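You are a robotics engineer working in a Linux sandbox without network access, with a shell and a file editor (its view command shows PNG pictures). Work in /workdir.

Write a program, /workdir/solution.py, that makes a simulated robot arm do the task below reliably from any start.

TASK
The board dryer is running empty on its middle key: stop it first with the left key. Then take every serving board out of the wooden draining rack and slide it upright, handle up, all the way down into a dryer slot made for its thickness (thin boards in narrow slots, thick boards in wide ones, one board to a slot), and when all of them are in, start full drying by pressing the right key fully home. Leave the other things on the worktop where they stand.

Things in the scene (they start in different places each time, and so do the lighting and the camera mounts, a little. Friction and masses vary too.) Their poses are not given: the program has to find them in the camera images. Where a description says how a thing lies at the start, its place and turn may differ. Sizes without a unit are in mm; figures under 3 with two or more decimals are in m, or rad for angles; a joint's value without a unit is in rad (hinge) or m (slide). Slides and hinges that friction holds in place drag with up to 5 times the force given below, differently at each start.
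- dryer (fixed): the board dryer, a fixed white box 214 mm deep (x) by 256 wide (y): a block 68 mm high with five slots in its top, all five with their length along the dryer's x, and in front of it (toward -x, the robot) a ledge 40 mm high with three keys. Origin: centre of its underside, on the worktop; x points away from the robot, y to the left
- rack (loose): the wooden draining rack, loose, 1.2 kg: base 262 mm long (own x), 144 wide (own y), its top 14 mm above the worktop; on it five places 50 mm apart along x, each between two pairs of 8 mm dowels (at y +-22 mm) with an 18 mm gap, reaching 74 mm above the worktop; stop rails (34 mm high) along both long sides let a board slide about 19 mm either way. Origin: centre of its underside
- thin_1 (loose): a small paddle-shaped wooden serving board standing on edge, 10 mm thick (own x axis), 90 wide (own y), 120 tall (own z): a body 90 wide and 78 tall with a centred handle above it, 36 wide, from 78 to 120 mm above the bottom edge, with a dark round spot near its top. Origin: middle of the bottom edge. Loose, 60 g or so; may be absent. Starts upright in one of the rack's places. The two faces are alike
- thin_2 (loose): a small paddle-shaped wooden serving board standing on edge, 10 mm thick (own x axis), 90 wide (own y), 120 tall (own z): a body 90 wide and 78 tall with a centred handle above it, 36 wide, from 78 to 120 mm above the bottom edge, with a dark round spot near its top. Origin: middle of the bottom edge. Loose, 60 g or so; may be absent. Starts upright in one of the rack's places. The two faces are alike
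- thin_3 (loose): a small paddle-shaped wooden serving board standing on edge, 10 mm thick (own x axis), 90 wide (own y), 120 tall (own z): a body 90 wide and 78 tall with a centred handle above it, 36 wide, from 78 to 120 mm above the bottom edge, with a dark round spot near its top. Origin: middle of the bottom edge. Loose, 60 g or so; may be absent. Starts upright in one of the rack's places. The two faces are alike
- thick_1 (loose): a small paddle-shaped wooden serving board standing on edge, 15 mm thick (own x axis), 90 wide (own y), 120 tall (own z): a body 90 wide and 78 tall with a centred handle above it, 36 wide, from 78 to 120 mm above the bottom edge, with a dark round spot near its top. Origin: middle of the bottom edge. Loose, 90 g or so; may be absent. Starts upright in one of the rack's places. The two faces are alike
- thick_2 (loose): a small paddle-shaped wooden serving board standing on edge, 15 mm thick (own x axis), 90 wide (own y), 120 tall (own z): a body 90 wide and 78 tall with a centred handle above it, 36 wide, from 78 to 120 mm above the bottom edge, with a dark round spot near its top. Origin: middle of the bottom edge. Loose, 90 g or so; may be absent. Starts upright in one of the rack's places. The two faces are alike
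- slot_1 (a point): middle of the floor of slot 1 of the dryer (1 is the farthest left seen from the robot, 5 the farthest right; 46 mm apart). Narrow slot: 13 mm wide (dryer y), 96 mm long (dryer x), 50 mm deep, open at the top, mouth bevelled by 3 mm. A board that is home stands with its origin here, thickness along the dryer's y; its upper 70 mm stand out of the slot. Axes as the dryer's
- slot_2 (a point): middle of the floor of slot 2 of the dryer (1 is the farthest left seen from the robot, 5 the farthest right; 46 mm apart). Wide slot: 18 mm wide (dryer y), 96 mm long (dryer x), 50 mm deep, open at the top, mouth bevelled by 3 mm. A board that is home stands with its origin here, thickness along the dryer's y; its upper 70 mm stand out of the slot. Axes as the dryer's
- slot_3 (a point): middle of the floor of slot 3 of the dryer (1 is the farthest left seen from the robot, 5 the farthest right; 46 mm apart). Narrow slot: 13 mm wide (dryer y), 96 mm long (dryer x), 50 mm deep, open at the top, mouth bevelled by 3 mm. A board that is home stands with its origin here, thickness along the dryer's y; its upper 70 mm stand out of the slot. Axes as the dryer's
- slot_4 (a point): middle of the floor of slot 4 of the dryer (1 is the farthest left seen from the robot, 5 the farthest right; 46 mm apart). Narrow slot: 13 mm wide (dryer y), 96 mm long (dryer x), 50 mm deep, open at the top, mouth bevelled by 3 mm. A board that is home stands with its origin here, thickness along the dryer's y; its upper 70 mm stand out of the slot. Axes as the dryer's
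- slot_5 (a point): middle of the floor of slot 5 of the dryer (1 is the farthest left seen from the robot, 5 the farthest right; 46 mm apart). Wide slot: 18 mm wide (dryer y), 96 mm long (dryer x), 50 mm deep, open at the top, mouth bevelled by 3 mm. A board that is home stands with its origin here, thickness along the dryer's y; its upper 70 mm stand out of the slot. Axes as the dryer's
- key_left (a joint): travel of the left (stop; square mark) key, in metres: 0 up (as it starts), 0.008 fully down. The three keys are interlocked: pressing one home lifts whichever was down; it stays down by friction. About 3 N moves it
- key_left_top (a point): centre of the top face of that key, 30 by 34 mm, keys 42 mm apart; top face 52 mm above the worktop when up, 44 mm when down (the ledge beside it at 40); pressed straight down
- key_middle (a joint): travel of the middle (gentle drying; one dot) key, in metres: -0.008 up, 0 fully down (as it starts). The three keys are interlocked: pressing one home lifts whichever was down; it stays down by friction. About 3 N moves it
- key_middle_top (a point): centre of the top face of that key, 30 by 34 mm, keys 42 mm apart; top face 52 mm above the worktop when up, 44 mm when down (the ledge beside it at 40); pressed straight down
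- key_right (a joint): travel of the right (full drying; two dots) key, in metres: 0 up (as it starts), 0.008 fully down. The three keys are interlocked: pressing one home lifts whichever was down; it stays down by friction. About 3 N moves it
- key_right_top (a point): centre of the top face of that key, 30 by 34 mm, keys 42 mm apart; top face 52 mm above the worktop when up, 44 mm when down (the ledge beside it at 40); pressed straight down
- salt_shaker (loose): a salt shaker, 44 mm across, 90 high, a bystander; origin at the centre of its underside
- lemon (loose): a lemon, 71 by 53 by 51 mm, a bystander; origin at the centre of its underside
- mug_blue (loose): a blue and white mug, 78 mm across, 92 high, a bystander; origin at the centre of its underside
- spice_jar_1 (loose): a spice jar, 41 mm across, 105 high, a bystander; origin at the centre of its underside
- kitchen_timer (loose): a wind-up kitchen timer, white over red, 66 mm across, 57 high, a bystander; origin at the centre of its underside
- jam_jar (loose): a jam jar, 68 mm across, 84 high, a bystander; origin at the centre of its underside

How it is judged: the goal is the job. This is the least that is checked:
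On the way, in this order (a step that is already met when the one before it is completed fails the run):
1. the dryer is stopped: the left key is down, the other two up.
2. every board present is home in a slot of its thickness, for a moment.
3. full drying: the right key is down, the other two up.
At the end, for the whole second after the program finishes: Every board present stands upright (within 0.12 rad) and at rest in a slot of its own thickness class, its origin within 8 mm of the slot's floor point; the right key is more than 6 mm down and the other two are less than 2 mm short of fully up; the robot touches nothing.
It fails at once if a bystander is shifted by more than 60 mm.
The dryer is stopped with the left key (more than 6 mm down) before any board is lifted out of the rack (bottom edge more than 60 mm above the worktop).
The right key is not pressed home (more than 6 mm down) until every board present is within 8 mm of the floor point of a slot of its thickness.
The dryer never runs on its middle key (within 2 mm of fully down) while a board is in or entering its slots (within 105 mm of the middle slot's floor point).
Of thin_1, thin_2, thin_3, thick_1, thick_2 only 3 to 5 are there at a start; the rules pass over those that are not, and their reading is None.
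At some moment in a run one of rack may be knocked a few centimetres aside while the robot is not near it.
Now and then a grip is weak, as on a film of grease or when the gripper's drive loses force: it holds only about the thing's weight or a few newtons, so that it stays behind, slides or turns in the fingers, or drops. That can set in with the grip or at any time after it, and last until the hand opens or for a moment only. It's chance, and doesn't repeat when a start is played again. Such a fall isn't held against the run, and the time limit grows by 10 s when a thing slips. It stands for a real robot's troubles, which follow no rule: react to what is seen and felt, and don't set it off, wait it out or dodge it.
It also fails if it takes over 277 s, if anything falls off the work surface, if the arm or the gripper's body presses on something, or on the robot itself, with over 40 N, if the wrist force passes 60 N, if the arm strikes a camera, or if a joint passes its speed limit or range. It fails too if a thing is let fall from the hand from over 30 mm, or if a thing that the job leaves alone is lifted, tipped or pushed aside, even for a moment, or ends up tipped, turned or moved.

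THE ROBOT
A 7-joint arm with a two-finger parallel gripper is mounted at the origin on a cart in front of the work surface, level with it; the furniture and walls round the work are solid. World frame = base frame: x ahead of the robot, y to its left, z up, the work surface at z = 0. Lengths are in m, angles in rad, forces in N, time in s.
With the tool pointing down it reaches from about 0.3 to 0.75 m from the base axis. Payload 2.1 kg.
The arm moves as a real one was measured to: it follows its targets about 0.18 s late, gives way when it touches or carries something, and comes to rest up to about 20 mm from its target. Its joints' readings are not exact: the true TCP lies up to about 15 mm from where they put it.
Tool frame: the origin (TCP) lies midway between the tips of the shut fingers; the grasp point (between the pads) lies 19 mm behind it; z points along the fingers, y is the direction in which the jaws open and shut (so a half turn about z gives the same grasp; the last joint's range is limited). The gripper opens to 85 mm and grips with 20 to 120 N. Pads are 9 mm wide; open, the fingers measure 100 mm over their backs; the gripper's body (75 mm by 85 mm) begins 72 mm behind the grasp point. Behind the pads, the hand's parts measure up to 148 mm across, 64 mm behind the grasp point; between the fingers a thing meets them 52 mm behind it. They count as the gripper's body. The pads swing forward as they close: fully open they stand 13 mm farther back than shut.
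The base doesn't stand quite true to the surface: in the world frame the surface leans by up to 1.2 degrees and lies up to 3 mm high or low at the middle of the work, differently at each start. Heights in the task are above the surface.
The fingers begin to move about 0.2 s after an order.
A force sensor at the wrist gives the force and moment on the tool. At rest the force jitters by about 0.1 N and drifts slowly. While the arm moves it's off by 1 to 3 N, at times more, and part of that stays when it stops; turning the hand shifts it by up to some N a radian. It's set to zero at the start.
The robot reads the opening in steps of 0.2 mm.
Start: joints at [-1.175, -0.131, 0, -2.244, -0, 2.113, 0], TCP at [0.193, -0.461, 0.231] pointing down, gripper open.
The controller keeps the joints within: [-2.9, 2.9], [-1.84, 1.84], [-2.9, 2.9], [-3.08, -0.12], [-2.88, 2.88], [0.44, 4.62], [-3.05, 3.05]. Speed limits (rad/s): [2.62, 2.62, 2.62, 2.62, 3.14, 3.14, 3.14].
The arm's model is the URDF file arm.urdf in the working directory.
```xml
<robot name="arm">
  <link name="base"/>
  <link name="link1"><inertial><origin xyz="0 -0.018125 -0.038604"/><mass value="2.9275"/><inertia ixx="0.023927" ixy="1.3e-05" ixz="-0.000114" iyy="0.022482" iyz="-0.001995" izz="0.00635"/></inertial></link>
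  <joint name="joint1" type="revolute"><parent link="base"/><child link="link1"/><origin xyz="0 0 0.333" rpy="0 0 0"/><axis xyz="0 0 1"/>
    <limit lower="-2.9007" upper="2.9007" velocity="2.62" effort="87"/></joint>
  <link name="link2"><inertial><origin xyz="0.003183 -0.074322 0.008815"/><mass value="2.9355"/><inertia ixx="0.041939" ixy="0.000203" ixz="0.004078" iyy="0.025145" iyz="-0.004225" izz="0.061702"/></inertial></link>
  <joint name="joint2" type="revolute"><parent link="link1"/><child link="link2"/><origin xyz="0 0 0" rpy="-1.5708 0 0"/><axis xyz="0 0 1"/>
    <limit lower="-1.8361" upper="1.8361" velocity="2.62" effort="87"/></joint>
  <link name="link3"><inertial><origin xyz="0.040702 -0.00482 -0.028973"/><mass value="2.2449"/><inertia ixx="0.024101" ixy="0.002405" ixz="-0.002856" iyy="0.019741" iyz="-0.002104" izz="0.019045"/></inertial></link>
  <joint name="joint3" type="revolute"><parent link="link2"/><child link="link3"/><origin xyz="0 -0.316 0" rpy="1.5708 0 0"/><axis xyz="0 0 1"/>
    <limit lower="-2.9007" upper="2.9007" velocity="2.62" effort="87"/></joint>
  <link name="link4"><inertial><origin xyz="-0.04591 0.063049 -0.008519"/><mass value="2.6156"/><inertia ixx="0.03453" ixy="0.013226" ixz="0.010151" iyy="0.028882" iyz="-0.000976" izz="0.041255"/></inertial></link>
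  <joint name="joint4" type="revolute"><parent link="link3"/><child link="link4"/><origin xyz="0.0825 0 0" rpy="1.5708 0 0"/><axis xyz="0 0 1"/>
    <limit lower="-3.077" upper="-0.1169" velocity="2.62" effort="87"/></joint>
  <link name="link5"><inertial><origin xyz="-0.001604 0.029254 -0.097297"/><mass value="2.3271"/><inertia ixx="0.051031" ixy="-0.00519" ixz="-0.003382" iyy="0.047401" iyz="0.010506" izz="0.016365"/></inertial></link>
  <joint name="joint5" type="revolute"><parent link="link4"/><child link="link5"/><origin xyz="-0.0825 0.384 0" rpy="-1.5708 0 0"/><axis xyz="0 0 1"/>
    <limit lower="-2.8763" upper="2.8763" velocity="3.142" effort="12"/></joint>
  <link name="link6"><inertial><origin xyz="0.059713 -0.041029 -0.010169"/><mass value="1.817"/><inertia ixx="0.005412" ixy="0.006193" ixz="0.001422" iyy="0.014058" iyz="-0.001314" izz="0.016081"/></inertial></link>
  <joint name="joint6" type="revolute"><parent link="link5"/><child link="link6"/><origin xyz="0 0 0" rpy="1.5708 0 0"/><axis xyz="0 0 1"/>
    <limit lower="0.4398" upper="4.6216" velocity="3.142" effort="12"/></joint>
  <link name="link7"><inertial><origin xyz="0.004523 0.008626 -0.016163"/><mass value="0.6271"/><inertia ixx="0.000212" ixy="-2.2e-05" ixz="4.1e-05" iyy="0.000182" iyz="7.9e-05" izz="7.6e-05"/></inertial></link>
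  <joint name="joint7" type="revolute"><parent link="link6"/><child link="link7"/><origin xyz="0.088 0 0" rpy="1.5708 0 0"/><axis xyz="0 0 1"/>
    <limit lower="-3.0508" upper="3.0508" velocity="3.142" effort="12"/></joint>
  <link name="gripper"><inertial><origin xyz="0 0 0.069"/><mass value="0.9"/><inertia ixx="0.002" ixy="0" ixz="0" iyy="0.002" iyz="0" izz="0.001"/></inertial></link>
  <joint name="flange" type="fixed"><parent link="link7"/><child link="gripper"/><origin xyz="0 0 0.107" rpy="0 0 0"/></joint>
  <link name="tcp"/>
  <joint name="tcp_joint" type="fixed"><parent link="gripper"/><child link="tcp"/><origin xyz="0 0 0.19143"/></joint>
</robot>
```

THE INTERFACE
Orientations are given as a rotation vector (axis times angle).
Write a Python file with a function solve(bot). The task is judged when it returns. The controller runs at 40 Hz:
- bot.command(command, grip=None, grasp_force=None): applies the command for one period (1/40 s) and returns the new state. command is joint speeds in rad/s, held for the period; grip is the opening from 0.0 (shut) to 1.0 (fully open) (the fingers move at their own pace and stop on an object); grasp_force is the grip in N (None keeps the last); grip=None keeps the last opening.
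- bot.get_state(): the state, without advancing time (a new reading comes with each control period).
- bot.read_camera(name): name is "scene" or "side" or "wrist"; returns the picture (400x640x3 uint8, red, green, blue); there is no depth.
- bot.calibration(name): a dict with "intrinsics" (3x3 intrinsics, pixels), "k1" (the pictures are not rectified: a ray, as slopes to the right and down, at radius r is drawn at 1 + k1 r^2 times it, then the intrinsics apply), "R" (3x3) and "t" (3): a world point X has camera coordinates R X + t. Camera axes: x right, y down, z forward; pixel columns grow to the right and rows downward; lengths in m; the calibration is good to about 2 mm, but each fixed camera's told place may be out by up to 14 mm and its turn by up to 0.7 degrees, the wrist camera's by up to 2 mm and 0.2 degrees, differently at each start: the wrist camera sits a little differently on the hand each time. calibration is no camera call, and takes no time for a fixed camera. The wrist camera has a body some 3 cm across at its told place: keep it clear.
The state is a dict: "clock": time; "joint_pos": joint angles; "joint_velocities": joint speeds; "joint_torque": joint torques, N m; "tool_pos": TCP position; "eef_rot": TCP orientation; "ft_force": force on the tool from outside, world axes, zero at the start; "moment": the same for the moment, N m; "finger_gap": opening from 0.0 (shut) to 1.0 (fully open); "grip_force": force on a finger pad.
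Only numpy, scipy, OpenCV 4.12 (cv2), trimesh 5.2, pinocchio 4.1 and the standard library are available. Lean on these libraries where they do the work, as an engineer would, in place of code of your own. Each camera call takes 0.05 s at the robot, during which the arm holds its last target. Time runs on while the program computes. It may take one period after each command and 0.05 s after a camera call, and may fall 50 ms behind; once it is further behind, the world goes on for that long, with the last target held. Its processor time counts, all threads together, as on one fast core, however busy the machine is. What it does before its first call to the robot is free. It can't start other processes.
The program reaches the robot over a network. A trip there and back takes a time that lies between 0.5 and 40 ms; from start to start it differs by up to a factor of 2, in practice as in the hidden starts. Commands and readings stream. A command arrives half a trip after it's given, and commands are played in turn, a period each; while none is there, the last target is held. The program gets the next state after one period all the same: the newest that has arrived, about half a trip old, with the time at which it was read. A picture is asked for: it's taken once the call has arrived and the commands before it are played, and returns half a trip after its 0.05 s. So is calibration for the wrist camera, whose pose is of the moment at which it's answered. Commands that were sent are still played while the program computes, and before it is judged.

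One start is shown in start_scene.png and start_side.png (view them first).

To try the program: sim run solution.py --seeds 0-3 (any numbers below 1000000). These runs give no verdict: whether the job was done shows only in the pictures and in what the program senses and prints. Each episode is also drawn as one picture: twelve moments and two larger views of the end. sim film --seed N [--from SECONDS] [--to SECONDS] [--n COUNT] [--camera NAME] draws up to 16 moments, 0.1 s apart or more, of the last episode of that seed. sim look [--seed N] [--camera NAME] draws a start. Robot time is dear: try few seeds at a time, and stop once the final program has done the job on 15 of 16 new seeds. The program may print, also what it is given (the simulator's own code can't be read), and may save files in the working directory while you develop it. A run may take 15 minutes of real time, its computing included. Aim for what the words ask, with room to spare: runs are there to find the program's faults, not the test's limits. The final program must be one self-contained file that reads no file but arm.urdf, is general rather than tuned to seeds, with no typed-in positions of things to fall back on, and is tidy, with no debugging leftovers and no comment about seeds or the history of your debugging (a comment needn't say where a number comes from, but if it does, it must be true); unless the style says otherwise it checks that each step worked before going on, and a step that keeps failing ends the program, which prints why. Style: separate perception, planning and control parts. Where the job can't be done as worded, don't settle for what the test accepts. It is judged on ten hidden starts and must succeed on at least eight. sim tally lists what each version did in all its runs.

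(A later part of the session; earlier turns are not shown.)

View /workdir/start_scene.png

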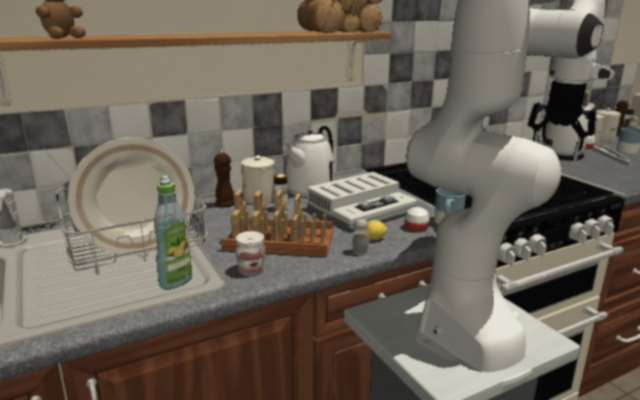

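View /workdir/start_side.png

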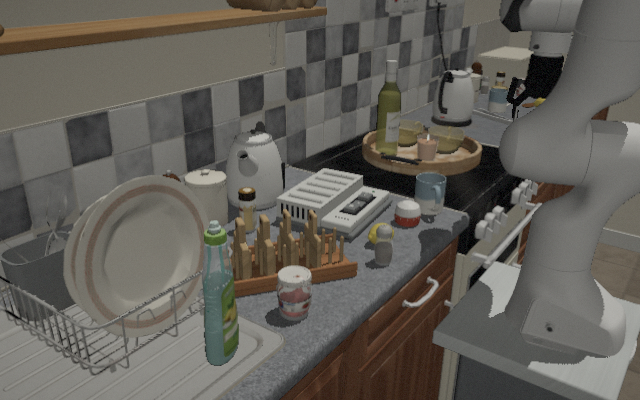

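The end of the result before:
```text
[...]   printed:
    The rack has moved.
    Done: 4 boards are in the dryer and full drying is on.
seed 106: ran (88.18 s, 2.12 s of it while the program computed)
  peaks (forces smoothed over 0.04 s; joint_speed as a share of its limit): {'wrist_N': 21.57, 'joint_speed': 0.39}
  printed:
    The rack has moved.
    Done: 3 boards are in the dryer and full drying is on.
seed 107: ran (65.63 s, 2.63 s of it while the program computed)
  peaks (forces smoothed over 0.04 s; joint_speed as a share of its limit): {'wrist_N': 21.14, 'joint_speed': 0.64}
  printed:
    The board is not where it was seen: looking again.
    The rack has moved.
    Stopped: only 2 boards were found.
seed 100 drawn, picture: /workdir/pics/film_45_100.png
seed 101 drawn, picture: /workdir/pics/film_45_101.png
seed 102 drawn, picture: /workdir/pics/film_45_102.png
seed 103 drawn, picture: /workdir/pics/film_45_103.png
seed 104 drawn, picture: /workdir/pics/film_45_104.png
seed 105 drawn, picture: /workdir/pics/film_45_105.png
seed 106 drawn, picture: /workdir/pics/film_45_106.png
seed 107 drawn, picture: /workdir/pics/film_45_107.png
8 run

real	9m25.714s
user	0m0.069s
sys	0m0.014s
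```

View /workdir/pics/film_45_107.png

```bash
cd /workdir && cat src/d_plan.py; cat dev.py
```

```bash
cd /workdir && cat src/a_head.py src/b_perc.py
```

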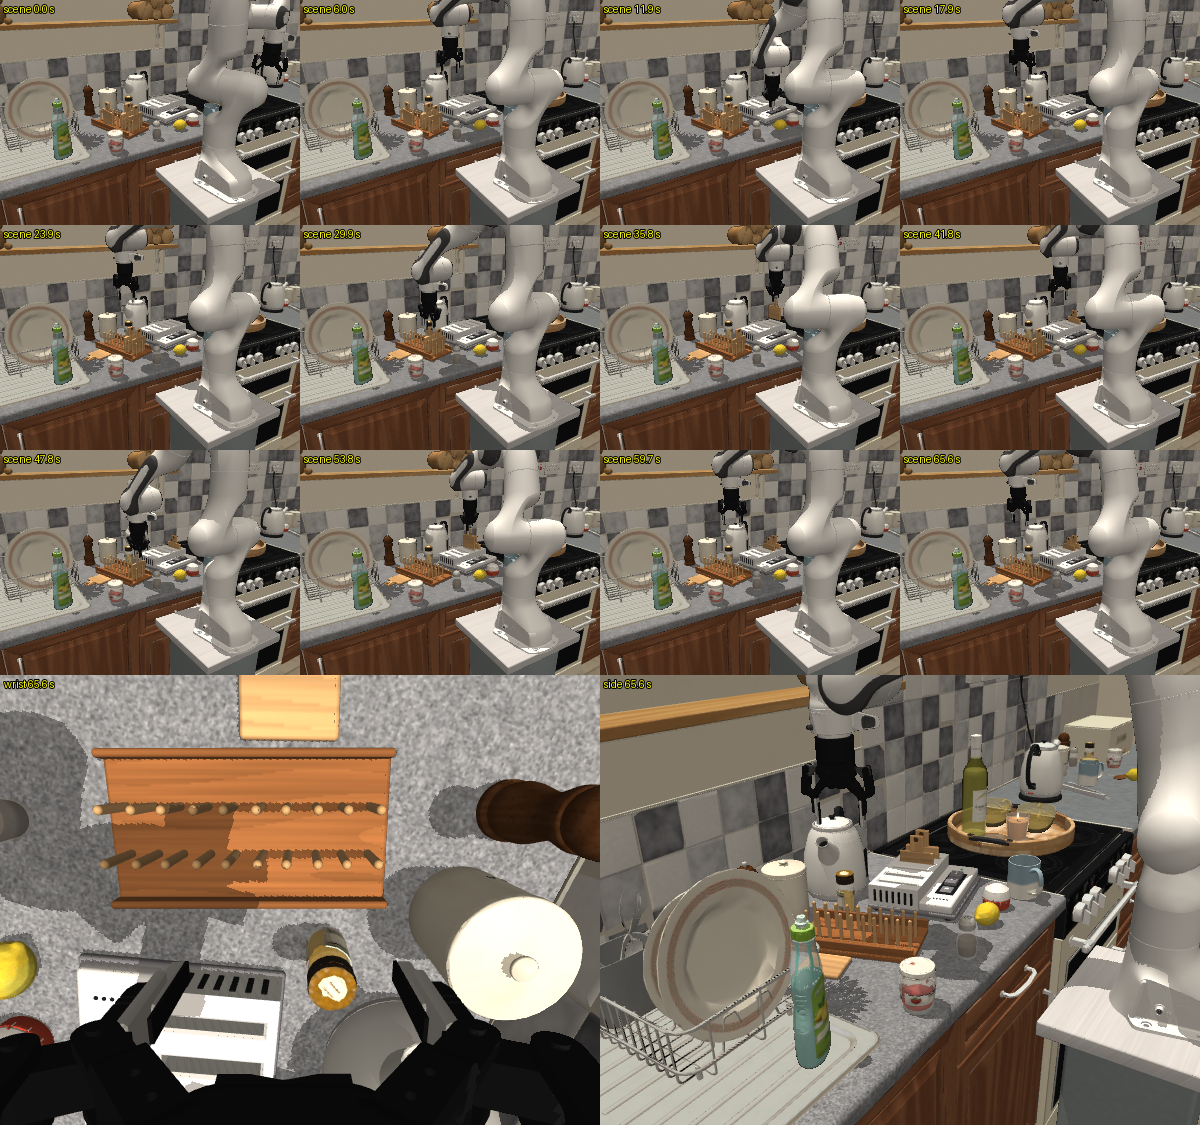

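```text

# ======================================================================================
# Planning
# ======================================================================================

SEARCH_VIEWS = [(0.52, -0.15, 0.34), (0.52, 0.15, 0.34), (0.45, 0.0, 0.36), (0.58, 0.0, 0.34)]
GRIP = shift(z=GRIP_HEIGHT - 0.019) @ DOWN      # the tool in the frame of a board that it holds
APPROACH_GAP, GRIP_FORCE = 0.036, 60.0
PAD_GIVE = 0.0015                   # by which the opening reads less than a gripped board's thickness
TRAVEL_HEIGHT, CARRY_HEIGHT = 0.18, 0.245       # of the fingertips, without and with a board
CARRY_LIFT = CARRY_HEIGHT - GRIP[2, 3] - SLOT_FLOOR
# Where to aim in a slot, try after try. The soft arm creeps about 1 mm outwards on the way down.
SLOT_AIMS = [(-0.001, 0), (-0.004, 0), (0.002, 0), (-0.001, 0.0025), (-0.001, -0.0025)]
FEWEST_BOARDS = 3
ATTEMPTS = 3


def backed_off(tool, distance):
    return tool @ shift(z=-distance)


def grip_frame(board, rack):
    """The frame by which to grip a board: through its handle, and squared up with the rack
    where it is nearly so, since the pads will straighten it."""
    local = inv(rack) @ board.pose
    yaw, lean = yaw_of(local), np.arcsin(local[2, 1])
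    if abs(np.sin(yaw)) < 0.1:
        yaw = np.pi * round(yaw / np.pi)
    if abs(lean) < 0.12:
        lean = 0.0
    return (rack @ shift(*apply(local, (0, 0, GRIP_HEIGHT))) @ turn(yaw) @ pose(rotvec=(lean, 0, 0))
            @ shift(z=-GRIP_HEIGHT))


@dataclass
class Load:
    """A board in the hand."""
    thickness: float
    stood: np.ndarray       # where it was taken from, in the rack's frame
    gripped: np.ndarray     # its pose in the tool frame when it was gripped
    now: np.ndarray         # and when it was last seen

    def has_slipped(self):
        slip = inv(self.gripped) @ self.now
        return abs(slip[2, 3]) > 0.012 or abs(slip[0, 3]) > 0.010


class Job:
    def __init__(self, arm):
        self.arm = arm
        self.dryer = None
        self.rack = None
        self.rack_colour = None
        self.seated = set()         # slots with a board home in them
        self.grip = GRIP            # corrected for the camera's mounting once a board has been held

    def run(self):
        self.survey()
        self.press_key("left")
        self.move_boards()
        self.press_key("right")
        print(f"Done: {len(self.seated)} boards are in the dryer and full drying is on.")

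    def move_boards(self):
        boards = self.look_at_rack(FEWEST_BOARDS)
        failures = 0
        while boards:
            total, before = len(boards) + len(self.seated), set(self.seated)
            touched, load = self.pick(boards[failures % len(boards)], boards)
            if load is not None:
                self.deliver(load)
                self.check_dryer(len(before) + 1)
                if any(SLOT_TAKES[slot] != load.thickness for slot in self.seated - before):
                    raise StepFailed("a board has fallen into a slot of the other thickness")
            boards = self.look_at_rack(max(1, total - len(self.seated)))
            if touched and len(boards) + len(self.seated) < total:
                raise StepFailed("a board has fallen and stands neither in the rack nor in a slot")
            failures = 0 if self.seated > before else failures + 1
            if failures > 2 * ATTEMPTS:
                raise StepFailed("a board could not be brought from the rack into its slot")
        if len(self.seated) < FEWEST_BOARDS:
            raise StepFailed(f"only {len(self.seated)} boards were found")

    # ---- getting about and looking ----

    def rise(self, height, speed=0.3):
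        """Backs the fingertips off to a height, unless they are about there or higher."""
        if self.arm.goal[2, 3] < height - 0.008:
            self.arm.move(backed_off(self.arm.goal, height - self.arm.goal[2, 3]), speed)

    def travel(self, goal, height=TRAVEL_HEIGHT, speed=0.4):
        """Goes to a tool pose, keeping the fingertips at least `height` up while it moves across."""
        arm = self.arm
        height += 0.0 if self.dryer is None else self.dryer[2, 3]
        self.rise(height, speed)
        if goal[2, 3] < height - 0.008:
            arm.move(backed_off(goal, height - goal[2, 3]), speed)
        arm.move(goal, speed)

    def view(self, goal, height=TRAVEL_HEIGHT):
        self.travel(goal, height)
        self.arm.settle(0.004)
        return self.arm.look()

    def wood(self, picture):
        return WoodMap(picture, *self.rack_colour)

    def update_rack(self, picture):
        """Finds the rack in a picture; its two ends are alike, so its frame keeps facing the same way."""
        rack = find_rack(picture, self.dryer)
        if rack is None:
            return False
        turned_round = self.rack is not None and rack[:3, 0] @ self.rack[:3, 0] < 0
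        self.rack = rack @ turn(np.pi) if turned_round else rack
        return True

    def survey(self):
        """Looks over the worktop until the dryer and the rack are both found."""
        pictures = []
        for spot in SEARCH_VIEWS:
            pictures.append(self.view(shift(*spot) @ DOWN))
            if self.dryer is None:
                self.dryer = find_dryer(pictures[-1])
            if self.dryer is not None and len(pictures) > 1:
                for picture in reversed(pictures):
                    if self.update_rack(picture):
                        return
        raise StepFailed(f"the {'dryer' if self.dryer is None else 'rack'} was not found")

    def look_at_dryer(self, x, y, z, spread=(0.002, 0.004)):
        """A picture from a spot in the dryer's frame, and the dryer's pose as it shows there."""
        for dx in (0.0, -0.02, 0.02):
            picture = self.view(self.dryer @ shift(x + dx, y, z) @ DOWN)
            dryer = refine_dryer(picture, self.dryer, spread)
            if dryer is not None:
                return picture, dryer
        raise StepFailed("the dryer could not be made out")

    def locate_rack(self, y, z, height=TRAVEL_HEIGHT):
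        """Brings the rack's pose up to date, as it may have been knocked; returns the picture used."""
        for _ in range(ATTEMPTS + 1):
            before = self.rack
            picture = self.view(before @ shift(0.035, y, z) @ DOWN, height)
            if not self.update_rack(picture):
                self.survey()
                continue
            moved = inv(before) @ self.rack
            if np.linalg.norm(moved[:2, 3]) < 0.025 and abs(yaw_of(moved)) < 0.2:
                return picture
            print("The rack has moved.")
        raise StepFailed("the rack could not be made out")

    def look_at_rack(self, expected):
        """The boards that stand in the rack; looks again from other spots if there are too few."""
        self.arm.set_hand(FULL_OPENING)
        for y in (0.0, -0.045, 0.045):
            picture = self.locate_rack(y, 0.235)
            self.rack_colour = rack_colour(picture, self.rack)
            boards = boards_in_rack(self.wood(picture), self.rack)
            for b in boards: print('  rack',b.thickness,round(b.match,2),six(inv(self.rack)@b.pose)) #DBG
            if len(boards) >= expected:
                break
            print('!! too few') #DBG
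        return boards

    def check_dryer(self, expected):
        """Notes the slots that have a board home in them; looks again from other spots if there are too few."""
        self.arm.set_hand(FULL_OPENING)
        for y in (0.02, -0.04, 0.06):
            picture, dryer = self.look_at_dryer(0.01, y, 0.2)
            for slot, board in boards_in_dryer(self.wood(picture), dryer).items():
                print('  slot',slot,round(board.match,2),six(inv(slot_pose(dryer,slot))@board.pose)) #DBG
                if slot not in self.seated:
                    self.seat(board, slot_pose(dryer, slot))
                    self.seated.add(slot)
            if len(self.seated) >= expected:
                return
            print('!! too few in dryer') #DBG

    def seat(self, board, floor):
        """Pushes a board down in its slot if it seems to stand high."""
        if (inv(floor) @ board.pose)[2, 3] < 0.007:
            return
        print("A board seems to stand high in its slot: pushing it down.")
        for force in (8.0, 16.0):
            reached = self.press_on(board.pose @ shift(z=BOARD_HEIGHT) @ DOWN, SLOT_DEPTH, force)
            if (inv(floor) @ reached)[2, 3] < BOARD_HEIGHT + 0.006:
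                return
        raise StepFailed("a board does not go all the way down into its slot")

    # ---- the keys ----

    def press_on(self, top, stroke, force):
        """Presses with the shut fingertips from the pose `top`, up to `stroke` deep; returns the pose reached."""
        arm = self.arm
        arm.set_hand(0.0, 40.0)
        self.travel(backed_off(top, 0.014))
        arm.settle(0.0015)
        rest = arm.force(10)
        arm.lower(0.014 + stroke, 0.02, 3.0)
        arm.bear_down(rest, force)
        reached = arm.tool
        print('press',six(inv(top)@arm.tool)) #DBG
        arm.move(backed_off(top, 0.02))
        self.rise(TRAVEL_HEIGHT)
        arm.set_hand(FULL_OPENING)
        return reached

    def press_key(self, key):
        for force in (20.0, 26.0, 32.0):
            _, self.dryer = self.look_at_dryer(-0.01, 0, 0.18, (0.002, 0.004) if self.seated else (0.01, 0.03))
            self.press_on(self.dryer @ shift(KEY_X, KEY_Y[key], KEY_UP) @ DOWN, KEY_UP - KEY_DOWN, force)
            heights = key_heights(*self.look_at_dryer(-0.05, 0.18, 0.21))
            print(heights) #DBG
            down = heights.pop(key)
            if down < (KEY_UP + KEY_DOWN) / 2 < min(heights.values()):
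                return
            print(f"The {key} key is not down.")
        raise StepFailed(f"the {key} key does not stay down")

    # ---- the boards ----

    def holding(self):
        return THIN - 0.004 < self.arm.gap < THICK + 0.003

    def holding_firmly(self):
        return self.holding() and self.arm.squeeze > 0.6 * GRIP_FORCE

    def see_load(self, load, picture, hidden=(), pushed=False):
        """Notes how the board now sits in the hand; False if it is gone."""
        if not self.holding():
            print("The board is no longer in the hand.")
            return False
        load.now = held_board(self.wood(picture), load.gripped, load.thickness, hidden, pushed)
        print('in hand',six(inv(load.gripped)@load.now),round(self.arm.squeeze),'' if self.holding_firmly() else '!! weak','!! slipped' if abs((inv(load.gripped)@load.now)[:3,3]).max()>.004 else '') #DBG
        return True

    def let_go(self, thickness):
        self.arm.set_hand(thickness + 0.016)
        self.arm.wait_for_hand()
        self.rise(TRAVEL_HEIGHT, 0.2)

    def approach(self, board, boards):
        """Brings the open fingers round a board's handle. Returns whether that worked."""
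        arm = self.arm
        others = [other for other in boards if other is not board]
        if abs(yaw_of(board.pose)) > 1.9:
            board = Board(board.pose @ turn(np.pi), board.thickness)
        arm.set_hand(APPROACH_GAP)
        picture = self.view(backed_off(grip_frame(board, self.rack) @ self.grip, 0.055), 0.15)

        # The joints' errors differ from one posture to the next, so the rack is placed anew from here.
        rack = refine_rack(picture, self.rack)
        needed = 0.8
        if rack is None:
            print('!! near rack') #DBG
            rack, needed = self.rack, 0.95
        moved = rack @ inv(self.rack)
        hidden = dowel_parts(rack) + [apply(moved, part) for other in others for part in other.parts()]
        start = moved @ board.pose
        board = fit_board(self.wood(picture), start, (THIN, THICK), (0.002, 0.0015, 0, 0.02, 0, 0.02), hidden,
                          level_frame(start, rack, 0.05))
        print('near',round(board.match,2),board.thickness,six(inv(self.rack)@rack),six(inv(start@shift(z=.1))@board.pose@shift(z=.1))) #DBG
        if board.match < needed:
            print("The board is not where it was seen: looking again.")
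            return False
        self.rack = rack
        frame = grip_frame(board, rack)
        arm.move(backed_off(frame @ self.grip, 0.05))
        arm.settle(0.0015)
        if arm.lower(0.05, 0.06, 5.0):
            print("The fingers met something on the way to the handle: looking again.")
            arm.move(backed_off(arm.goal, 0.05))
            return False
        return True

    def pick(self, board, boards):
        """Lifts a board clear of the rack. Returns whether it was gripped, and the load or None."""
        arm = self.arm
        if not self.approach(board, boards):
            return False, None
        arm.set_hand(0.0, GRIP_FORCE)
        arm.wait_for_hand()
        if not self.holding_firmly():
            print("The grip did not take: letting go to try again.")
            self.let_go(THICK)
            return True, None
        thickness = THIN if arm.gap + PAD_GIVE < (THIN + THICK) / 2 else THICK
        picture = arm.look()
        held = fit_board(self.wood(picture), picture.tool @ inv(self.grip), [thickness], (0.004, 0.002, 0, 0, 0, 0))
        in_hand = inv(picture.tool) @ held.pose
        print('gripped',round(held.match,2),thickness,six(GRIP@in_hand)) #DBG
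        if held.match > 0.8:
            self.grip = shift(y=-(GRIP @ in_hand)[1, 3]) @ GRIP
        load = Load(thickness, inv(self.rack) @ held.pose, in_hand, in_hand)

        lifted = arm.move(backed_off(arm.goal, CARRY_HEIGHT + self.dryer[2, 3] - arm.goal[2, 3]), 0.2,
                          lambda: not self.holding_firmly())
        if not self.see_load(load, arm.look(), dowel_parts(self.rack)):
            self.let_go(THICK)
            return True, None
        if not lifted or load.has_slipped():
            print("The grip is weak or the board has slipped: setting it down to grip it anew.")
            self.set_down(load)
            return True, None
        return True, load

    def set_down(self, load):
        """Lowers the board, from straight above, to where it stood in the rack, and lets go."""
        arm = self.arm
        goal = self.rack @ load.stood @ inv(load.now)
        height = np.clip((inv(goal) @ arm.goal)[2, 3], -(DOWEL_TOP - RACK_TOP + 0.015), 0.0)
        if arm.move(goal @ shift(z=height), 0.2, lambda: not self.holding()):
            arm.settle(0.002, 0.7)
            if self.holding():
                arm.lower(0.004 - height, 0.05, 4.0)
        print('set down',six(inv(goal)@arm.tool)) #DBG
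        self.let_go(load.thickness)

    def put_back(self, load):
        """Carries a board back to the rack, to be gripped anew."""
        picture = self.locate_rack(0.0, CARRY_HEIGHT, CARRY_HEIGHT)
        if self.see_load(load, picture, dowel_parts(self.rack)):
            self.arm.move(self.rack @ load.stood @ shift(z=CARRY_LIFT) @ inv(load.now))
            self.set_down(load)

    def deliver(self, load):
        """Takes a board to a free slot of its thickness and slides it in."""
        arm = self.arm
        free = [slot for slot, takes in enumerate(SLOT_TAKES) if takes == load.thickness and slot not in self.seated]
        if not free:
            self.put_back(load)
            raise StepFailed("no slot of a board's thickness is free")
        slot = max(free)
        floor = slot_pose(self.dryer, slot)
        arm.move(floor @ shift(z=CARRY_LIFT) @ inv(load.now), 0.35)
        if not self.see_load(load, arm.look()):
            return
        for dx, dy in SLOT_AIMS:
            arm.move(floor @ shift(z=SLOT_DEPTH + 0.018) @ inv(load.now), 0.2)
            arm.settle(0.003)
            picture = arm.look()
            if not self.see_load(load, picture):
                return
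            dryer = refine_dryer(picture, self.dryer)
            if dryer is None:
                continue
            floor = slot_pose(dryer, slot)
            arm.move(floor @ shift(dx, dy, SLOT_DEPTH + 0.012) @ inv(load.now))
            arm.settle()
            if not self.holding():
                return
            arm.lower(SLOT_DEPTH + 0.018, 0.035, 7.0)
            still_held = self.see_load(load, arm.look(), pushed=True)
            print('insert',slot,six(inv(floor)@arm.tool@load.now)) #DBG
            if not still_held or (inv(floor) @ arm.tool @ load.now)[2, 3] < SLOT_DEPTH / 2:
                self.let_go(load.thickness)
                return
            print("The board caught on the slot's mouth: backing off.")
            arm.move(backed_off(arm.goal, 0.03), 0.1)
        self.put_back(load)


def solve(bot):
    try:
        Job(Arm(bot)).run()
    except StepFailed as failure:
        print(f"Stopped: {failure}.")

from scipy.spatial.transform import Rotation
import pickle,time,builtins,hashlib
np.set_printoptions(precision=2,suppress=True,linewidth=200)
def six(T): return np.r_[T[:3,3]*1000,np.degrees(Rotation.from_matrix(T[:3,:3]).as_euler('xyz'))]
LOG=[];PICS=[];A=[None];TXT=[]
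def print(*a,**k):
    import io;f=io.StringIO();builtins.print('%.1f #%d'%(A[0].state['clock'] if A[0] else 0,len(PICS)-1),*a,file=f,**k);TXT.append(f.getvalue())
_st=Arm.step;_lk=Arm.look;_solve=solve
def st(self,*a,**k):
    A[0]=self;_st(self,*a,**k);LOG.append((self.state,self.goal,self.servo.history[1]))
def lk(self):
    p=_lk(self);PICS.append(p.raw+(self.state['clock'],));return p
Arm.step=st;Arm.look=lk
def solve(bot):
    try: _solve(bot)
    except Exception:
        import traceback;print(traceback.format_exc())
    finally:
        n='d/r%07d'%(time.time()*1000%1e7);open(n+'.txt','w').write(''.join(TXT));pickle.dump((LOG,PICS[:70]),open(n+'.pkl','wb'))
        builtins.print(n);builtins.print(''.join(t for t in TXT if '!!' in t or 'Stopped' in t or 'Traceback' in t or 'Done' in t))
```

```text
"""Stop the board dryer, move the serving boards from the rack into its slots, start full drying.

The file has four parts: geometry, perception (wrist pictures to poses), control (the arm and
the hand) and planning (what to do, in which order, and how each step is checked).
Lengths are in metres, angles in radians, and poses are 4x4 matrices.
"""
from collections import deque
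from dataclasses import dataclass

import cv2
import numpy as np
import pinocchio as pin
from scipy.optimize import least_squares, minimize

cv2.setNumThreads(1)


class StepFailed(Exception):
    """A step did not work; the message says why."""


# ======================================================================================
# Geometry
# ======================================================================================

def pose(xyz=(0, 0, 0), rotvec=(0, 0, 0)):
    T = np.eye(4)
    T[:3, :3] = pin.exp3(np.asarray(rotvec, float))
    T[:3, 3] = xyz
    return T


def shift(x=0.0, y=0.0, z=0.0):
    return pose((x, y, z))


def turn(yaw):
    return pose(rotvec=(0, 0, yaw))


def apply(T, points):
    return np.asarray(points, float) @ T[:3, :3].T + T[:3, 3]


def yaw_of(T):
    return np.arctan2(T[1, 0], T[0, 0])


inv = np.linalg.inv
DOWN = pose(rotvec=(np.pi, 0, 0))       # the tool pointing down, its x axis along the parent's


# The dryer, in a frame on the worktop under its middle slot. Figures that the task does not
# give (the block's top, the key panel, the keys' marks) are taken from wrist pictures.
BLOCK_SIZE, BLOCK_TOP = (0.123, 0.250), 0.068
SLOT_FLOOR, SLOT_DEPTH, SLOT_LENGTH, BEVEL = 0.018, 0.050, 0.096, 0.003
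SLOT_Y = (0.092, 0.046, 0.0, -0.046, -0.092)
SLOT_WIDTH = (0.013, 0.018, 0.013, 0.013, 0.018)
PANEL_SIZE, PANEL_TOP = (0.044, 0.132), 0.0405
KEY_X, KEY_UP, KEY_DOWN = -0.1055, 0.052, 0.044
KEY_Y = {"left": 0.042, "middle": 0.0, "right": -0.042}
KEY_MARKS = {     # (y offset, half size) of the square and the dots
    "left": [(0.0, 0.0055)], "middle": [(0.0, 0.003)], "right": [(-0.005, 0.003), (0.005, 0.003)]}

# The rack, in a frame under its middle whose y axis runs along the row of places, as the dryer's does.
RACK_SIZE, RACK_TOP, RAIL_TOP = (0.144, 0.262), 0.014, 0.034
PLACE_Y = (0.10, 0.05, 0.0, -0.05, -0.10)
DOWELS = [(x, y + dy) for y in PLACE_Y for dy in (-0.013, 0.013) for x in (-0.022, 0.022)]
DOWEL_RADIUS, DOWEL_TOP = 0.004, 0.074

# A board's frame here has x across its width and y through its thickness, like a slot's.
THIN, THICK = 0.010, 0.015
SLOT_TAKES = (THIN, THICK, THIN, THIN, THICK)
BOARD_WIDTH, HANDLE_WIDTH, SHOULDER, BOARD_HEIGHT = 0.090, 0.036, 0.078, 0.120
EDGE_RADIUS = 0.004
GRIP_HEIGHT = 0.100         # where the pads take hold of the handle

OCTANTS = np.array([(x, y, z) for x in (-1, 1) for y in (-1, 1) for z in (-1, 1)])
ROUNDING = np.vstack([np.eye(3), (1 - np.eye(3)) / np.sqrt(2)])


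def rounded_box(low, high, radius):
    """Points whose convex hull is a box with rounded edges."""
    middle, half = np.add(low, high) / 2, np.subtract(high, low) / 2
    return middle + (OCTANTS[:, None] * (half - radius + radius * ROUNDING)).reshape(-1, 3)


# ======================================================================================
# Perception
# ======================================================================================

class Picture:
    """A wrist picture with the camera's pose, and a mask of where the hand is not in the way."""

    def __init__(self, image, camera, tool, gap):
        self.raw=(image, camera, tool, gap)
        self.image = np.asarray(image)
        self.tool = tool
        self.K, self.k1, from_tool = camera
        self.to_camera = from_tool @ inv(tool)
        self.clear = self._clear_of_hand(gap)
        smooth = cv2.GaussianBlur(self.image.astype(np.float32), (0, 0), 0.6) + 2
        self.brightness = smooth.mean(2)
        few = smooth[::4, ::4].reshape(-1, 3)
        grey = few[(abs(np.log(few[:, 0] / few[:, 2])) < 0.3) & (few[:, 1] > 50)]
        red, green, blue = np.moveaxis(smooth / np.median(grey / grey[:, :1], axis=0), 2, 0)
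        # Warmth is about 0 for grey things, 0.7 for the boards and 1.1 for the rack, in light
        # and in shadow. Glare lowers it, but hardly changes redness, which is higher for the rack.
        self.warmth = np.log(red / blue)
        self.redness = cv2.blur((red - green) / np.maximum(red - blue, 20), (3, 3))

    def project(self, points):
        p = apply(self.to_camera, points)
        slopes = p[..., :2] / p[..., 2:]
        r2 = np.minimum((slopes ** 2).sum(-1, keepdims=True), 1.5)
        return slopes * (1 + self.k1 * r2) * self.K[[0, 1], [0, 1]] + self.K[:2, 2]

    def _clear_of_hand(self, gap):
        dark = (cv2.blur(self.image, (3, 3)).max(2) < 36).astype(np.uint8)
        dark[:270] = 0
        _, labels = cv2.connectedComponents(dark)
        hand = (np.isin(labels, labels[-1]) & (dark > 0)).astype(np.uint8)
        tip = -0.013 * (gap / 0.085) ** 2
        for side in (-1, 1):
            finger = [(x, side * (gap / 2 + y), tip + z) for x in (-0.006, 0.006)
                      for y, z in ((0, 0), (0.006, 0), (0, -0.05), (0.014, -0.05))]
            hull = cv2.convexHull(self.project(apply(self.tool, finger)).astype(np.int32))
            cv2.fillConvexPoly(hand, hull, 1)
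        return 1 - cv2.dilate(hand, np.ones((7, 7), np.uint8)).astype(np.float32)

    @staticmethod
    def sample(layer, pixels):
        """Values of an image layer at a 2-D array of pixel positions; zero outside the picture."""
        return cv2.remap(layer, np.ascontiguousarray(pixels, np.float32), None, cv2.INTER_LINEAR)


def search_plan(picture, layer, patches, height, cell):
    """Matches a pattern of rectangles (x size, y size, y offset, value) to a layer seen from above.

    Returns the pattern's pose, with its yaw within a quarter turn of zero.
    """
    n = int(0.8 / cell)
    centre = picture.tool[:3, 3]
    axis = (np.arange(n) - (n - 1) / 2) * cell
    x, y = np.meshgrid(axis, axis)
    grid = np.stack([x + centre[0], y + centre[1], np.full_like(x, height)], -1)
    pixels = picture.project(grid)
    plan, seen = picture.sample(layer, pixels), picture.sample(picture.clear, pixels) > 0.99
    plan = np.where(seen, plan, plan[seen].mean())
    plan = (plan + 0.05 * (np.indices(plan.shape).sum(0) % 2)).astype(np.float32)  # blank areas must not match

    rx, ry = (round(size / 2 / cell) for size in patches[0][:2])
    x, y = np.meshgrid(np.arange(-rx, rx + 1) * cell, np.arange(-ry, ry + 1) * cell)
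    pattern = np.full(x.shape, patches[0][3], np.float32)
    for size_x, size_y, offset, value in patches[1:]:
        pattern[(abs(x) < size_x / 2) & (abs(y - offset) < size_y / 2)] = value

    best = (-np.inf, None)
    for degrees in range(-90, 90, 3):
        warp = cv2.getRotationMatrix2D(((n - 1) / 2, (n - 1) / 2), degrees, 1)
        turned = cv2.warpAffine(plan, warp, (n, n), borderMode=cv2.BORDER_REFLECT)
        _, score, _, (i, j) = cv2.minMaxLoc(cv2.matchTemplate(turned, pattern, cv2.TM_CCOEFF_NORMED))
        if score > best[0]:
            best = (score, shift(*centre[:2]) @ turn(np.radians(degrees)) @ shift(axis[i + rx], axis[j + ry]))
    return best[1]


def outline(centre, size, polarity, sides=range(4), step=0.003):
    """Points on a level rectangle, as rows of (point, direction along, direction out, polarity).

    Polarity is +1 where the picture's value rises outwards, -1 where it falls and 0 for either.
    Sides 0 to 3 face +x, -x, +y and -y.
    """
    rows = []
    for side in sides:
        across, sign = side // 2, 1 - 2 * (side % 2)
        out, along = sign * np.eye(3)[across], np.eye(3)[1 - across]
        half = size[1 - across] / 2 - 0.003
        for s in np.linspace(-half, half, max(2, int(2 * half / step) + 1)):
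            rows.append(np.r_[centre + out * size[across] / 2 + along * s, along, out, polarity])
    return np.array(rows)


def find_edges(picture, layer, T, edges, reach):
    """Looks across each model edge for the picture's edge, up to `reach` pixels away.

    Returns the edges' normals in the picture, the points found, and which were in view and found.
    """
    at, ahead, outside = (picture.project(apply(T, edges[:, :3] + 0.001 * offset))
                          for offset in (0, edges[:, 3:6], edges[:, 6:9]))
    normal = (ahead - at)[:, ::-1] * (1, -1)
    normal *= (np.sign((normal * (outside - at)).sum(1)) / np.linalg.norm(normal, axis=1))[:, None]
    offsets = np.arange(-reach - 1.5, reach + 1.6, 0.5)
    pixels = at[:, None] + offsets[None, :, None] * normal[:, None]
    values, floor, usable = layer(picture)
    in_view = picture.sample(usable, pixels).min(1) > 0.99
    profile = picture.sample(values, pixels)
    slope = (profile[:, 4:] - profile[:, :-4]) / (floor + profile.mean(1, keepdims=True))
    slope = np.where(edges[:, 9:] == 0, abs(slope), slope * edges[:, 9:])
    middle = slope[:, 1:-1]
    peaks = (middle >= slope[:, :-2]) & (middle > slope[:, 2:]) & (middle > 0.08)
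    best = np.argmax(peaks * np.sqrt(abs(middle)) * np.exp(-(offsets[3:-3] / (reach + 1)) ** 2), axis=1)
    rows = np.arange(len(edges))
    left, top, right = (slope[rows, best + k] for k in range(3))
    distance = offsets[best + 3] + 0.25 * (right - left) / np.maximum(2 * top - left - right, 1e-6)
    return normal, at + distance[:, None] * normal, in_view, in_view & peaks.any(1)


def fit_edges(picture, layer, T, stages, spread):
    """Refines a pose so that model edges lie on picture edges.

    `stages` are (edges, reach) from coarse to fine. The starting pose's height and tilt are
    trusted to `spread`. Returns the pose and the share of the edges in view that fit.
    """
    prior = T
    for edges, reach in stages:
        normal, points, in_view, found = find_edges(picture, layer, T, edges, reach)
        if found.sum() < 30:
            return T, 0.0

        def misfit(X):
            return ((picture.project(apply(X, edges[found, :3])) - points[found]) * normal[found]).sum(1)

        def residuals(step):
            X = T @ pose(step[:3], step[3:])
            off = inv(prior) @ X
            r = misfit(X) / (0.25 * reach)
            robust = np.sign(r) * np.sqrt(np.log1p(r * r))
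            return np.r_[0.5 * robust, off[:2, 3] / 0.01, off[2, 3] / spread[0], off[:2, 2] / spread[1]]

        step = least_squares(residuals, np.zeros(6), x_scale=[1e-3] * 3 + [1e-2] * 3, max_nfev=12, ftol=1e-4).x
        T = T @ pose(step[:3], step[3:])
    return T, (abs(misfit(T)) < 1.0).sum() / in_view.sum()


def slot_outlines(grow, height, polarity):
    return np.vstack([outline((0, y, height), (SLOT_LENGTH + 2 * grow, width + 2 * grow), polarity)
                      for y, width in zip(SLOT_Y, SLOT_WIDTH)])


def dryer_layer(picture):
    """What shows the dryer's edges: values, a floor for judging contrast, and where to look."""
    no_wood = cv2.erode((picture.warmth < 0.4).astype(np.float32), np.ones((3, 3), np.uint8))
    return picture.brightness, 10.0, picture.clear * no_wood


def rack_layer(picture):
    return picture.warmth, 1.5, picture.clear


PANEL_EDGES = outline((KEY_X, 0, PANEL_TOP), PANEL_SIZE, 1, step=0.002)
DRYER_EDGES = np.vstack([PANEL_EDGES, outline((0, 0, BLOCK_TOP), BLOCK_SIZE, 0),
                         slot_outlines(0, BLOCK_TOP - BEVEL, 1)])
DRYER_FINE_EDGES = np.vstack([DRYER_EDGES, slot_outlines(BEVEL, BLOCK_TOP, 0)])


def find_dryer(picture):
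    """The dryer's pose from scratch, or None."""
    pattern = [(0.068, 0.2, 0, 1.0), (*PANEL_SIZE, 0, 0.0)] + [(0.028, 0.031, y, 0.5) for y in KEY_Y.values()]
    panel = search_plan(picture, np.log(picture.brightness), pattern, PANEL_TOP, 0.003)
    stages = [(DRYER_EDGES, 12), (DRYER_EDGES, 8)]
    T, _ = fit_edges(picture, dryer_layer, panel @ shift(-KEY_X), stages, (0.005, 0.01))
    return refine_dryer(picture, T, (0.01, 0.03), least=0.48)


def refine_dryer(picture, T, spread=(0.002, 0.004), least=0.35):
    """The dryer's pose near T, or None if a share less than `least` of its edges fits."""
    stages = [(DRYER_EDGES, 7), (DRYER_EDGES, 4), (DRYER_EDGES, 2), (DRYER_FINE_EDGES, 2)]
    T, share = fit_edges(picture, dryer_layer, T, stages, spread)
    print('dryer share',round(share,2)) #DBG
    return T if share > least else None


def key_heights(picture, dryer):
    """Each key's height above the worktop, from where its white mark shows in a slanting view."""
    angles = np.linspace(0, 2 * np.pi, 16, endpoint=False)
    ring = np.c_[np.cos(angles), np.sin(angles), 0 * angles]
    heights = np.arange(KEY_DOWN - 0.004, KEY_UP + 0.004, 0.00025)
    result = {}
    for key, marks in KEY_MARKS.items():
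        shape = ring / abs(ring).max(1, keepdims=True) if key == "left" else ring

        def level(margin):
            points = np.vstack([(KEY_X, KEY_Y[key] + y, 0) + shape * (size + margin) for y, size in marks])
            pixels = picture.project(apply(dryer, points + heights[:, None, None] * (0, 0, 1)))
            return np.log(picture.sample(picture.brightness, pixels) + 1)

        result[key] = heights[np.argmax(np.minimum(level(-0.0008) - level(0.0008), 0.4).mean(1))]
    return result


def find_rack(picture, worktop):
    """The rack's pose from scratch, or None. `worktop` is any frame that lies on the worktop."""
    pattern = [(RACK_SIZE[0] + 0.04, RACK_SIZE[1] + 0.04, 0, 0.0), (*RACK_SIZE, 0, 1.0)]
    flat = search_plan(picture, (picture.warmth > 0.4).astype(np.float32), pattern, worktop[2, 3] + 0.022, 0.004)
    local = inv(worktop) @ flat
    return refine_rack(picture, worktop @ shift(*local[:2, 3]) @ turn(yaw_of(local)), (0.005, 0.005))


def rack_outline(eye):
    """The rack's outline from a point in its frame: top edges, but the bottom edge of a side that faces it."""
    rails = (RACK_SIZE[0] - 0.0005, RACK_SIZE[1])       # its rounded edges show a little inside its size
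    ends = (0.11, RACK_SIZE[1] - 0.002)
    rows = []
    for side in range(4):
        axis = side // 2
        size, top = (ends, RACK_TOP - 0.001) if axis else (rails, RAIL_TOP - 0.004)
        faces_eye = eye[axis] * (1 - 2 * (side % 2)) > size[axis] / 2
        rows.append(outline((0, 0, 0.002 if faces_eye else top), size, -1, [side], 0.0015 if axis else 0.003))
    return np.vstack(rows)


def refine_rack(picture, T, spread=(0.002, 0.003)):
    """The rack's pose near T, or None."""
    edges = rack_outline(inv(picture.to_camera @ T)[:3, 3])
    T, share = fit_edges(picture, rack_layer, T, [(edges, reach) for reach in (14, 8, 4, 2)], spread)
    print('rack share',round(share,2)) #DBG
    return T if share > 0.4 else None


@dataclass
class Board:
    pose: np.ndarray
    thickness: float
    sunk: float = 0.0       # how much of its height is out of sight in a slot
    cover: float = 0.0      # how much light wood it explains in the picture it was fitted to
    match: float = 0.0      # 1 if light wood fills its whole outline, -1 if none of it

    def parts(self):
        """The body and the handle as points of convex hulls, slightly slim, as they show in a WoodMap."""
        t, body, handle = self.thickness / 2 - 0.0002, BOARD_WIDTH / 2 - 0.0005, HANDLE_WIDTH / 2 - 0.0008
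        return apply(self.pose, [rounded_box((-body, -t, self.sunk), (body, t, SHOULDER), EDGE_RADIUS),
                                 rounded_box((-handle, -t, SHOULDER - 0.01), (handle, t, BOARD_HEIGHT), EDGE_RADIUS)])


def rack_colour(picture, rack):
    """The warmth and redness of the rack's base, most of which shows between the boards."""
    x, y = np.meshgrid(np.linspace(-0.06, 0.06, 20), np.linspace(-0.12, 0.12, 40))
    pixels = picture.project(apply(rack, np.stack([x, y, np.full_like(x, RACK_TOP)], -1)))
    return [np.percentile(picture.sample(layer, pixels), 75) for layer in (picture.warmth, picture.redness)]


class WoodMap:
    """Where a picture shows light wood (+1), something else (-1) or nothing usable (0)."""

    ZOOM = 2

    def __init__(self, picture, rack_warmth, rack_redness):
        self.picture = picture
        warmth = picture.warmth
        not_grey = warmth - np.clip(0.4 * cv2.dilate(warmth, np.ones((7, 7), np.uint8)), 0.19, 0.28)
        not_rack = 0.86 * rack_warmth - warmth - 5 * np.clip(picture.redness - rack_redness + 0.03, 0, 0.05)
        not_grey, not_rack = (cv2.resize(layer, None, fx=self.ZOOM, fy=self.ZOOM) for layer in (not_grey, not_rack))
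        light = np.clip(np.minimum(not_grey / 0.06, not_rack / 0.08), -1, 1)
        light = cv2.morphologyEx(light, cv2.MORPH_OPEN, np.ones((5, 5), np.uint8))
        self.values = light * cv2.resize(picture.clear, light.shape[::-1])

    def hulls(self, parts):
        pixels = (self.picture.project(parts) + 0.5) * self.ZOOM - 0.5
        return [cv2.convexHull(np.round(p * 16).astype(np.int32)) for p in pixels]

    def without(self, parts):
        """The values, with those behind the given convex parts set aside."""
        values = self.values.copy()
        for hull in self.hulls(np.array(parts)) if len(parts) else ():
            cv2.fillConvexPoly(values, hull, 0, shift=4)
        return values

    def cover(self, values, parts):
        """The sum of the values within the parts' outline, and the sum of their sizes."""
        hulls = self.hulls(parts)
        corners = np.vstack(hulls)[:, 0] // 16
        low, high = np.maximum(corners.min(0), 0), np.minimum(corners.max(0) + 2, values.shape[::-1])
        if np.any(high <= low):
            return 0.0, 0.0
        window = values[low[1]:high[1], low[0]:high[0]]
        mask = np.zeros(window.shape, np.uint8)
        for hull in hulls:
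            cv2.fillConvexPoly(mask, (hull - low * 16).astype(np.int32), 1, shift=4)
        inside = window[mask > 0]
        return float(inside.sum()), float(abs(inside).sum())


def fit_board(wood, start, thicknesses, spread, hidden=(), pivot=None, sunk=0.0):
    """Moves a board until its outline covers the light wood in the picture.

    `spread` holds how far it may well be from `start`, along and about the axes of the frame
    `pivot` (zero to hold one fixed); by default that is its own frame, at the handle. What lies
    behind the `hidden` parts does not count.
    """
    spread = np.asarray(spread, float)
    free = np.flatnonzero(spread)
    pivot = start @ shift(z=GRIP_HEIGHT) if pivot is None else pivot
    from_pivot = inv(pivot) @ start
    values = wood.without(hidden)

    def board_at(x, thickness):
        offset = np.zeros(6)
        offset[free] = x * spread[free]
        moved = pose(offset[:3], (0, 0, offset[5])) @ pose(rotvec=(offset[3], offset[4], 0))
        return Board(pivot @ moved @ from_pivot, thickness, np.clip(sunk - offset[2], 0, sunk))

    def cost(x, thickness):
        return 30 * x @ x - wood.cover(values, board_at(x, thickness).parts())[0]

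    fits = []
    for thickness in thicknesses:
        x = np.zeros(len(free))
        for size in (0.8, 0.3):
            options = {"initial_simplex": np.vstack([x, x + size * np.eye(len(free))]),
                       "xatol": 0.03, "fatol": 10, "maxfev": 120}
            x = minimize(cost, x, (thickness,), method="Nelder-Mead", options=options).x
        fits.append((cost(x, thickness), board_at(x, thickness)))
    board = min(fits, key=lambda fit: fit[0])[1]
    board.cover, size = wood.cover(values, board.parts())
    board.match = board.cover / max(size, 2000.0)
    return board


def dowel_parts(rack):
    r = DOWEL_RADIUS
    return [apply(rack, rounded_box((x - r, y - r, RACK_TOP - r), (x + r, y + r, DOWEL_TOP), 0.7 * r))
            for x, y in DOWELS]


def standing_boards(wood, homes, spread, fixtures=(), sunk=0.0):
    """The boards that stand in a row of homes, given as {key: (pose, possible thicknesses)}."""
    rough = {}
    for key, (home, thicknesses) in homes.items():
        board = fit_board(wood, home, thicknesses[:1], np.r_[spread[0], np.zeros(5)], fixtures, sunk=sunk)
        if board.match > 0.3:
            rough[key] = board
    boards = {}
    for key, board in rough.items():
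        others = [part for k, other in {**rough, **boards}.items() if k != key for part in other.parts()]
        board = fit_board(wood, board.pose, homes[key][1], spread, [*fixtures, *others],
                          board.pose @ shift(z=0.05), sunk)
        if board.match > 0.8:
            boards[key] = board
    return boards


def free_stands():
    """Every (x, y, yaw) on a grid at which a board could stand in the rack, clear of rails and dowels."""
    x, y, yaw = (a.ravel() for a in np.meshgrid(np.arange(-0.052, 0.053, 0.004), np.arange(-0.124, 0.125, 0.004),
                                                np.radians(np.arange(-90, 90, 5))))
    cos, sin = np.cos(yaw), np.sin(yaw)
    free = abs(x) + BOARD_WIDTH / 2 * cos < 0.068
    for dowel_x, dowel_y in DOWELS:
        dx, dy = dowel_x - x, dowel_y - y
        free &= (abs(dx * cos + dy * sin) > BOARD_WIDTH / 2) | (abs(dy * cos - dx * sin) > 0.006)
    return np.c_[x, y, yaw][free]


FREE_STANDS = free_stands()
FACE_POINTS = np.array([(u, z) for z in (0.006, 0.03, 0.05, 0.072) for u in np.linspace(-0.04, 0.04, 7)]
                       + [(u, z) for z in (0.09, 0.112) for u in (-0.013, 0, 0.013)])


def level_frame(T, rack, height):
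    """A frame at `height` up a board, with the board's yaw but level with the rack."""
    local = inv(rack) @ T
    return rack @ shift(*apply(local, (0, 0, height))) @ turn(yaw_of(local))


def odd_board(wood, rack, hidden):
    """A board that stands or leans anywhere in the rack and explains wood outside `hidden`, or None."""
    values = wood.without(hidden)
    x, y, yaw = FREE_STANDS.T[:, :, None]
    cos, sin = np.cos(yaw), np.sin(yaw)
    u, z = FACE_POINTS.T
    starts = []
    for lean in (0.0, -0.35, 0.35):
        v = -z * np.sin(lean)
        points = np.stack([x + u * cos - v * sin, y + u * sin + v * cos, RACK_TOP + z * np.cos(lean) + 0 * x], -1)
        pixels = wood.picture.project(apply(rack, points))
        filled = Picture.sample(values, (pixels + 0.5) * wood.ZOOM - 0.5).mean(1)
        across, up = pixels[:, 6] - pixels[:, 0], pixels[:, 21] - pixels[:, 0]
        area = abs(across[:, 0] * up[:, 1] - across[:, 1] * up[:, 0]) + 0.2 * (across ** 2).sum(1)
        score = np.where(filled > 0.25, filled ** 2 * area, 0.0)
        if not starts and not score.any():
            return None
        for _ in range(2):
            if score.any():
                stand = FREE_STANDS[np.argmax(score)]
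                starts.append(rack @ shift(*stand[:2], RACK_TOP) @ turn(stand[2]) @ pose(rotvec=(lean, 0, 0)))
                score[abs(np.sin(FREE_STANDS[:, 2] - stand[2])) < 0.4] = 0
    fits = [fit_board(wood, start, (THIN, THICK), (0.005, 0.005, 0, 0.05, 0, 0.08), hidden,
                      level_frame(start, rack, 0.02)) for start in starts]
    for board in fits: print('odd',round(board.match,2),round(board.cover),board.thickness,six(inv(rack)@board.pose)) #DBG
    board = max(fits, key=lambda fit: fit.cover)
    print('!! odd',round(board.match,2),board.thickness,six(inv(rack)@board.pose)) #DBG
    return board if board.match > 0.8 else None


def boards_in_rack(wood, rack):
    """The boards that stand in the rack: first any that are not in a place, then the others."""
    dowels = dowel_parts(rack)
    homes = {place: (rack @ shift(0, y, RACK_TOP), (THIN, THICK)) for place, y in enumerate(PLACE_Y)}
    boards = list(standing_boards(wood, homes, (0.012, 0.003, 0.002, 0.04, 0.0, 0.05), dowels).values())
    boards.sort(key=lambda board: board.pose[1, 3])
    while len(boards) < len(SLOT_Y):
        board = odd_board(wood, rack, dowels + [part for other in boards for part in other.parts()])
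        if board is None:
            break
        boards.insert(0, board)
    return boards


def slot_pose(dryer, slot):
    return dryer @ shift(0, SLOT_Y[slot], SLOT_FLOOR)


def boards_in_dryer(wood, dryer):
    """The boards that stand in the dryer, by slot."""
    homes = {slot: (slot_pose(dryer, slot), (thickness,)) for slot, thickness in enumerate(SLOT_TAKES)}
    spread = (0.003, 0.001, 0.003, 0.02, 0.03, 0.01)
    return standing_boards(wood, homes, spread, sunk=SLOT_DEPTH - BEVEL - EDGE_RADIUS)


def held_board(wood, gripped, thickness, hidden=(), pushed=False):
    """The pose in the tool frame of a board that was gripped at the pose `gripped`.

    The camera sees it edge on, which shows where its bottom edge is and how far it has slid.
    A small sideways change is taken as a shift and a large one as a swing about the pads. A
    slide counts if it is more than noise, and upwards only if the board was `pushed` from below.
    """
    start = wood.picture.tool @ gripped
    change = inv(start) @ fit_board(wood, start, [thickness], (0.003, 0.001, 0.005, 0, 0, 0), hidden).pose
    print('change',six(change)) #DBG
    if abs(change[0, 3]) > 0.006:
        change = inv(start) @ fit_board(wood, start, [thickness], (0, 0.001, 0.005, 0, 0.06, 0), hidden).pose
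    slide = apply(change, (0, 0, GRIP_HEIGHT))[2] - GRIP_HEIGHT
    if abs(slide) < 0.006 or (slide > 0 and not pushed):
        change = shift(z=-slide) @ change
    return gripped @ change
```

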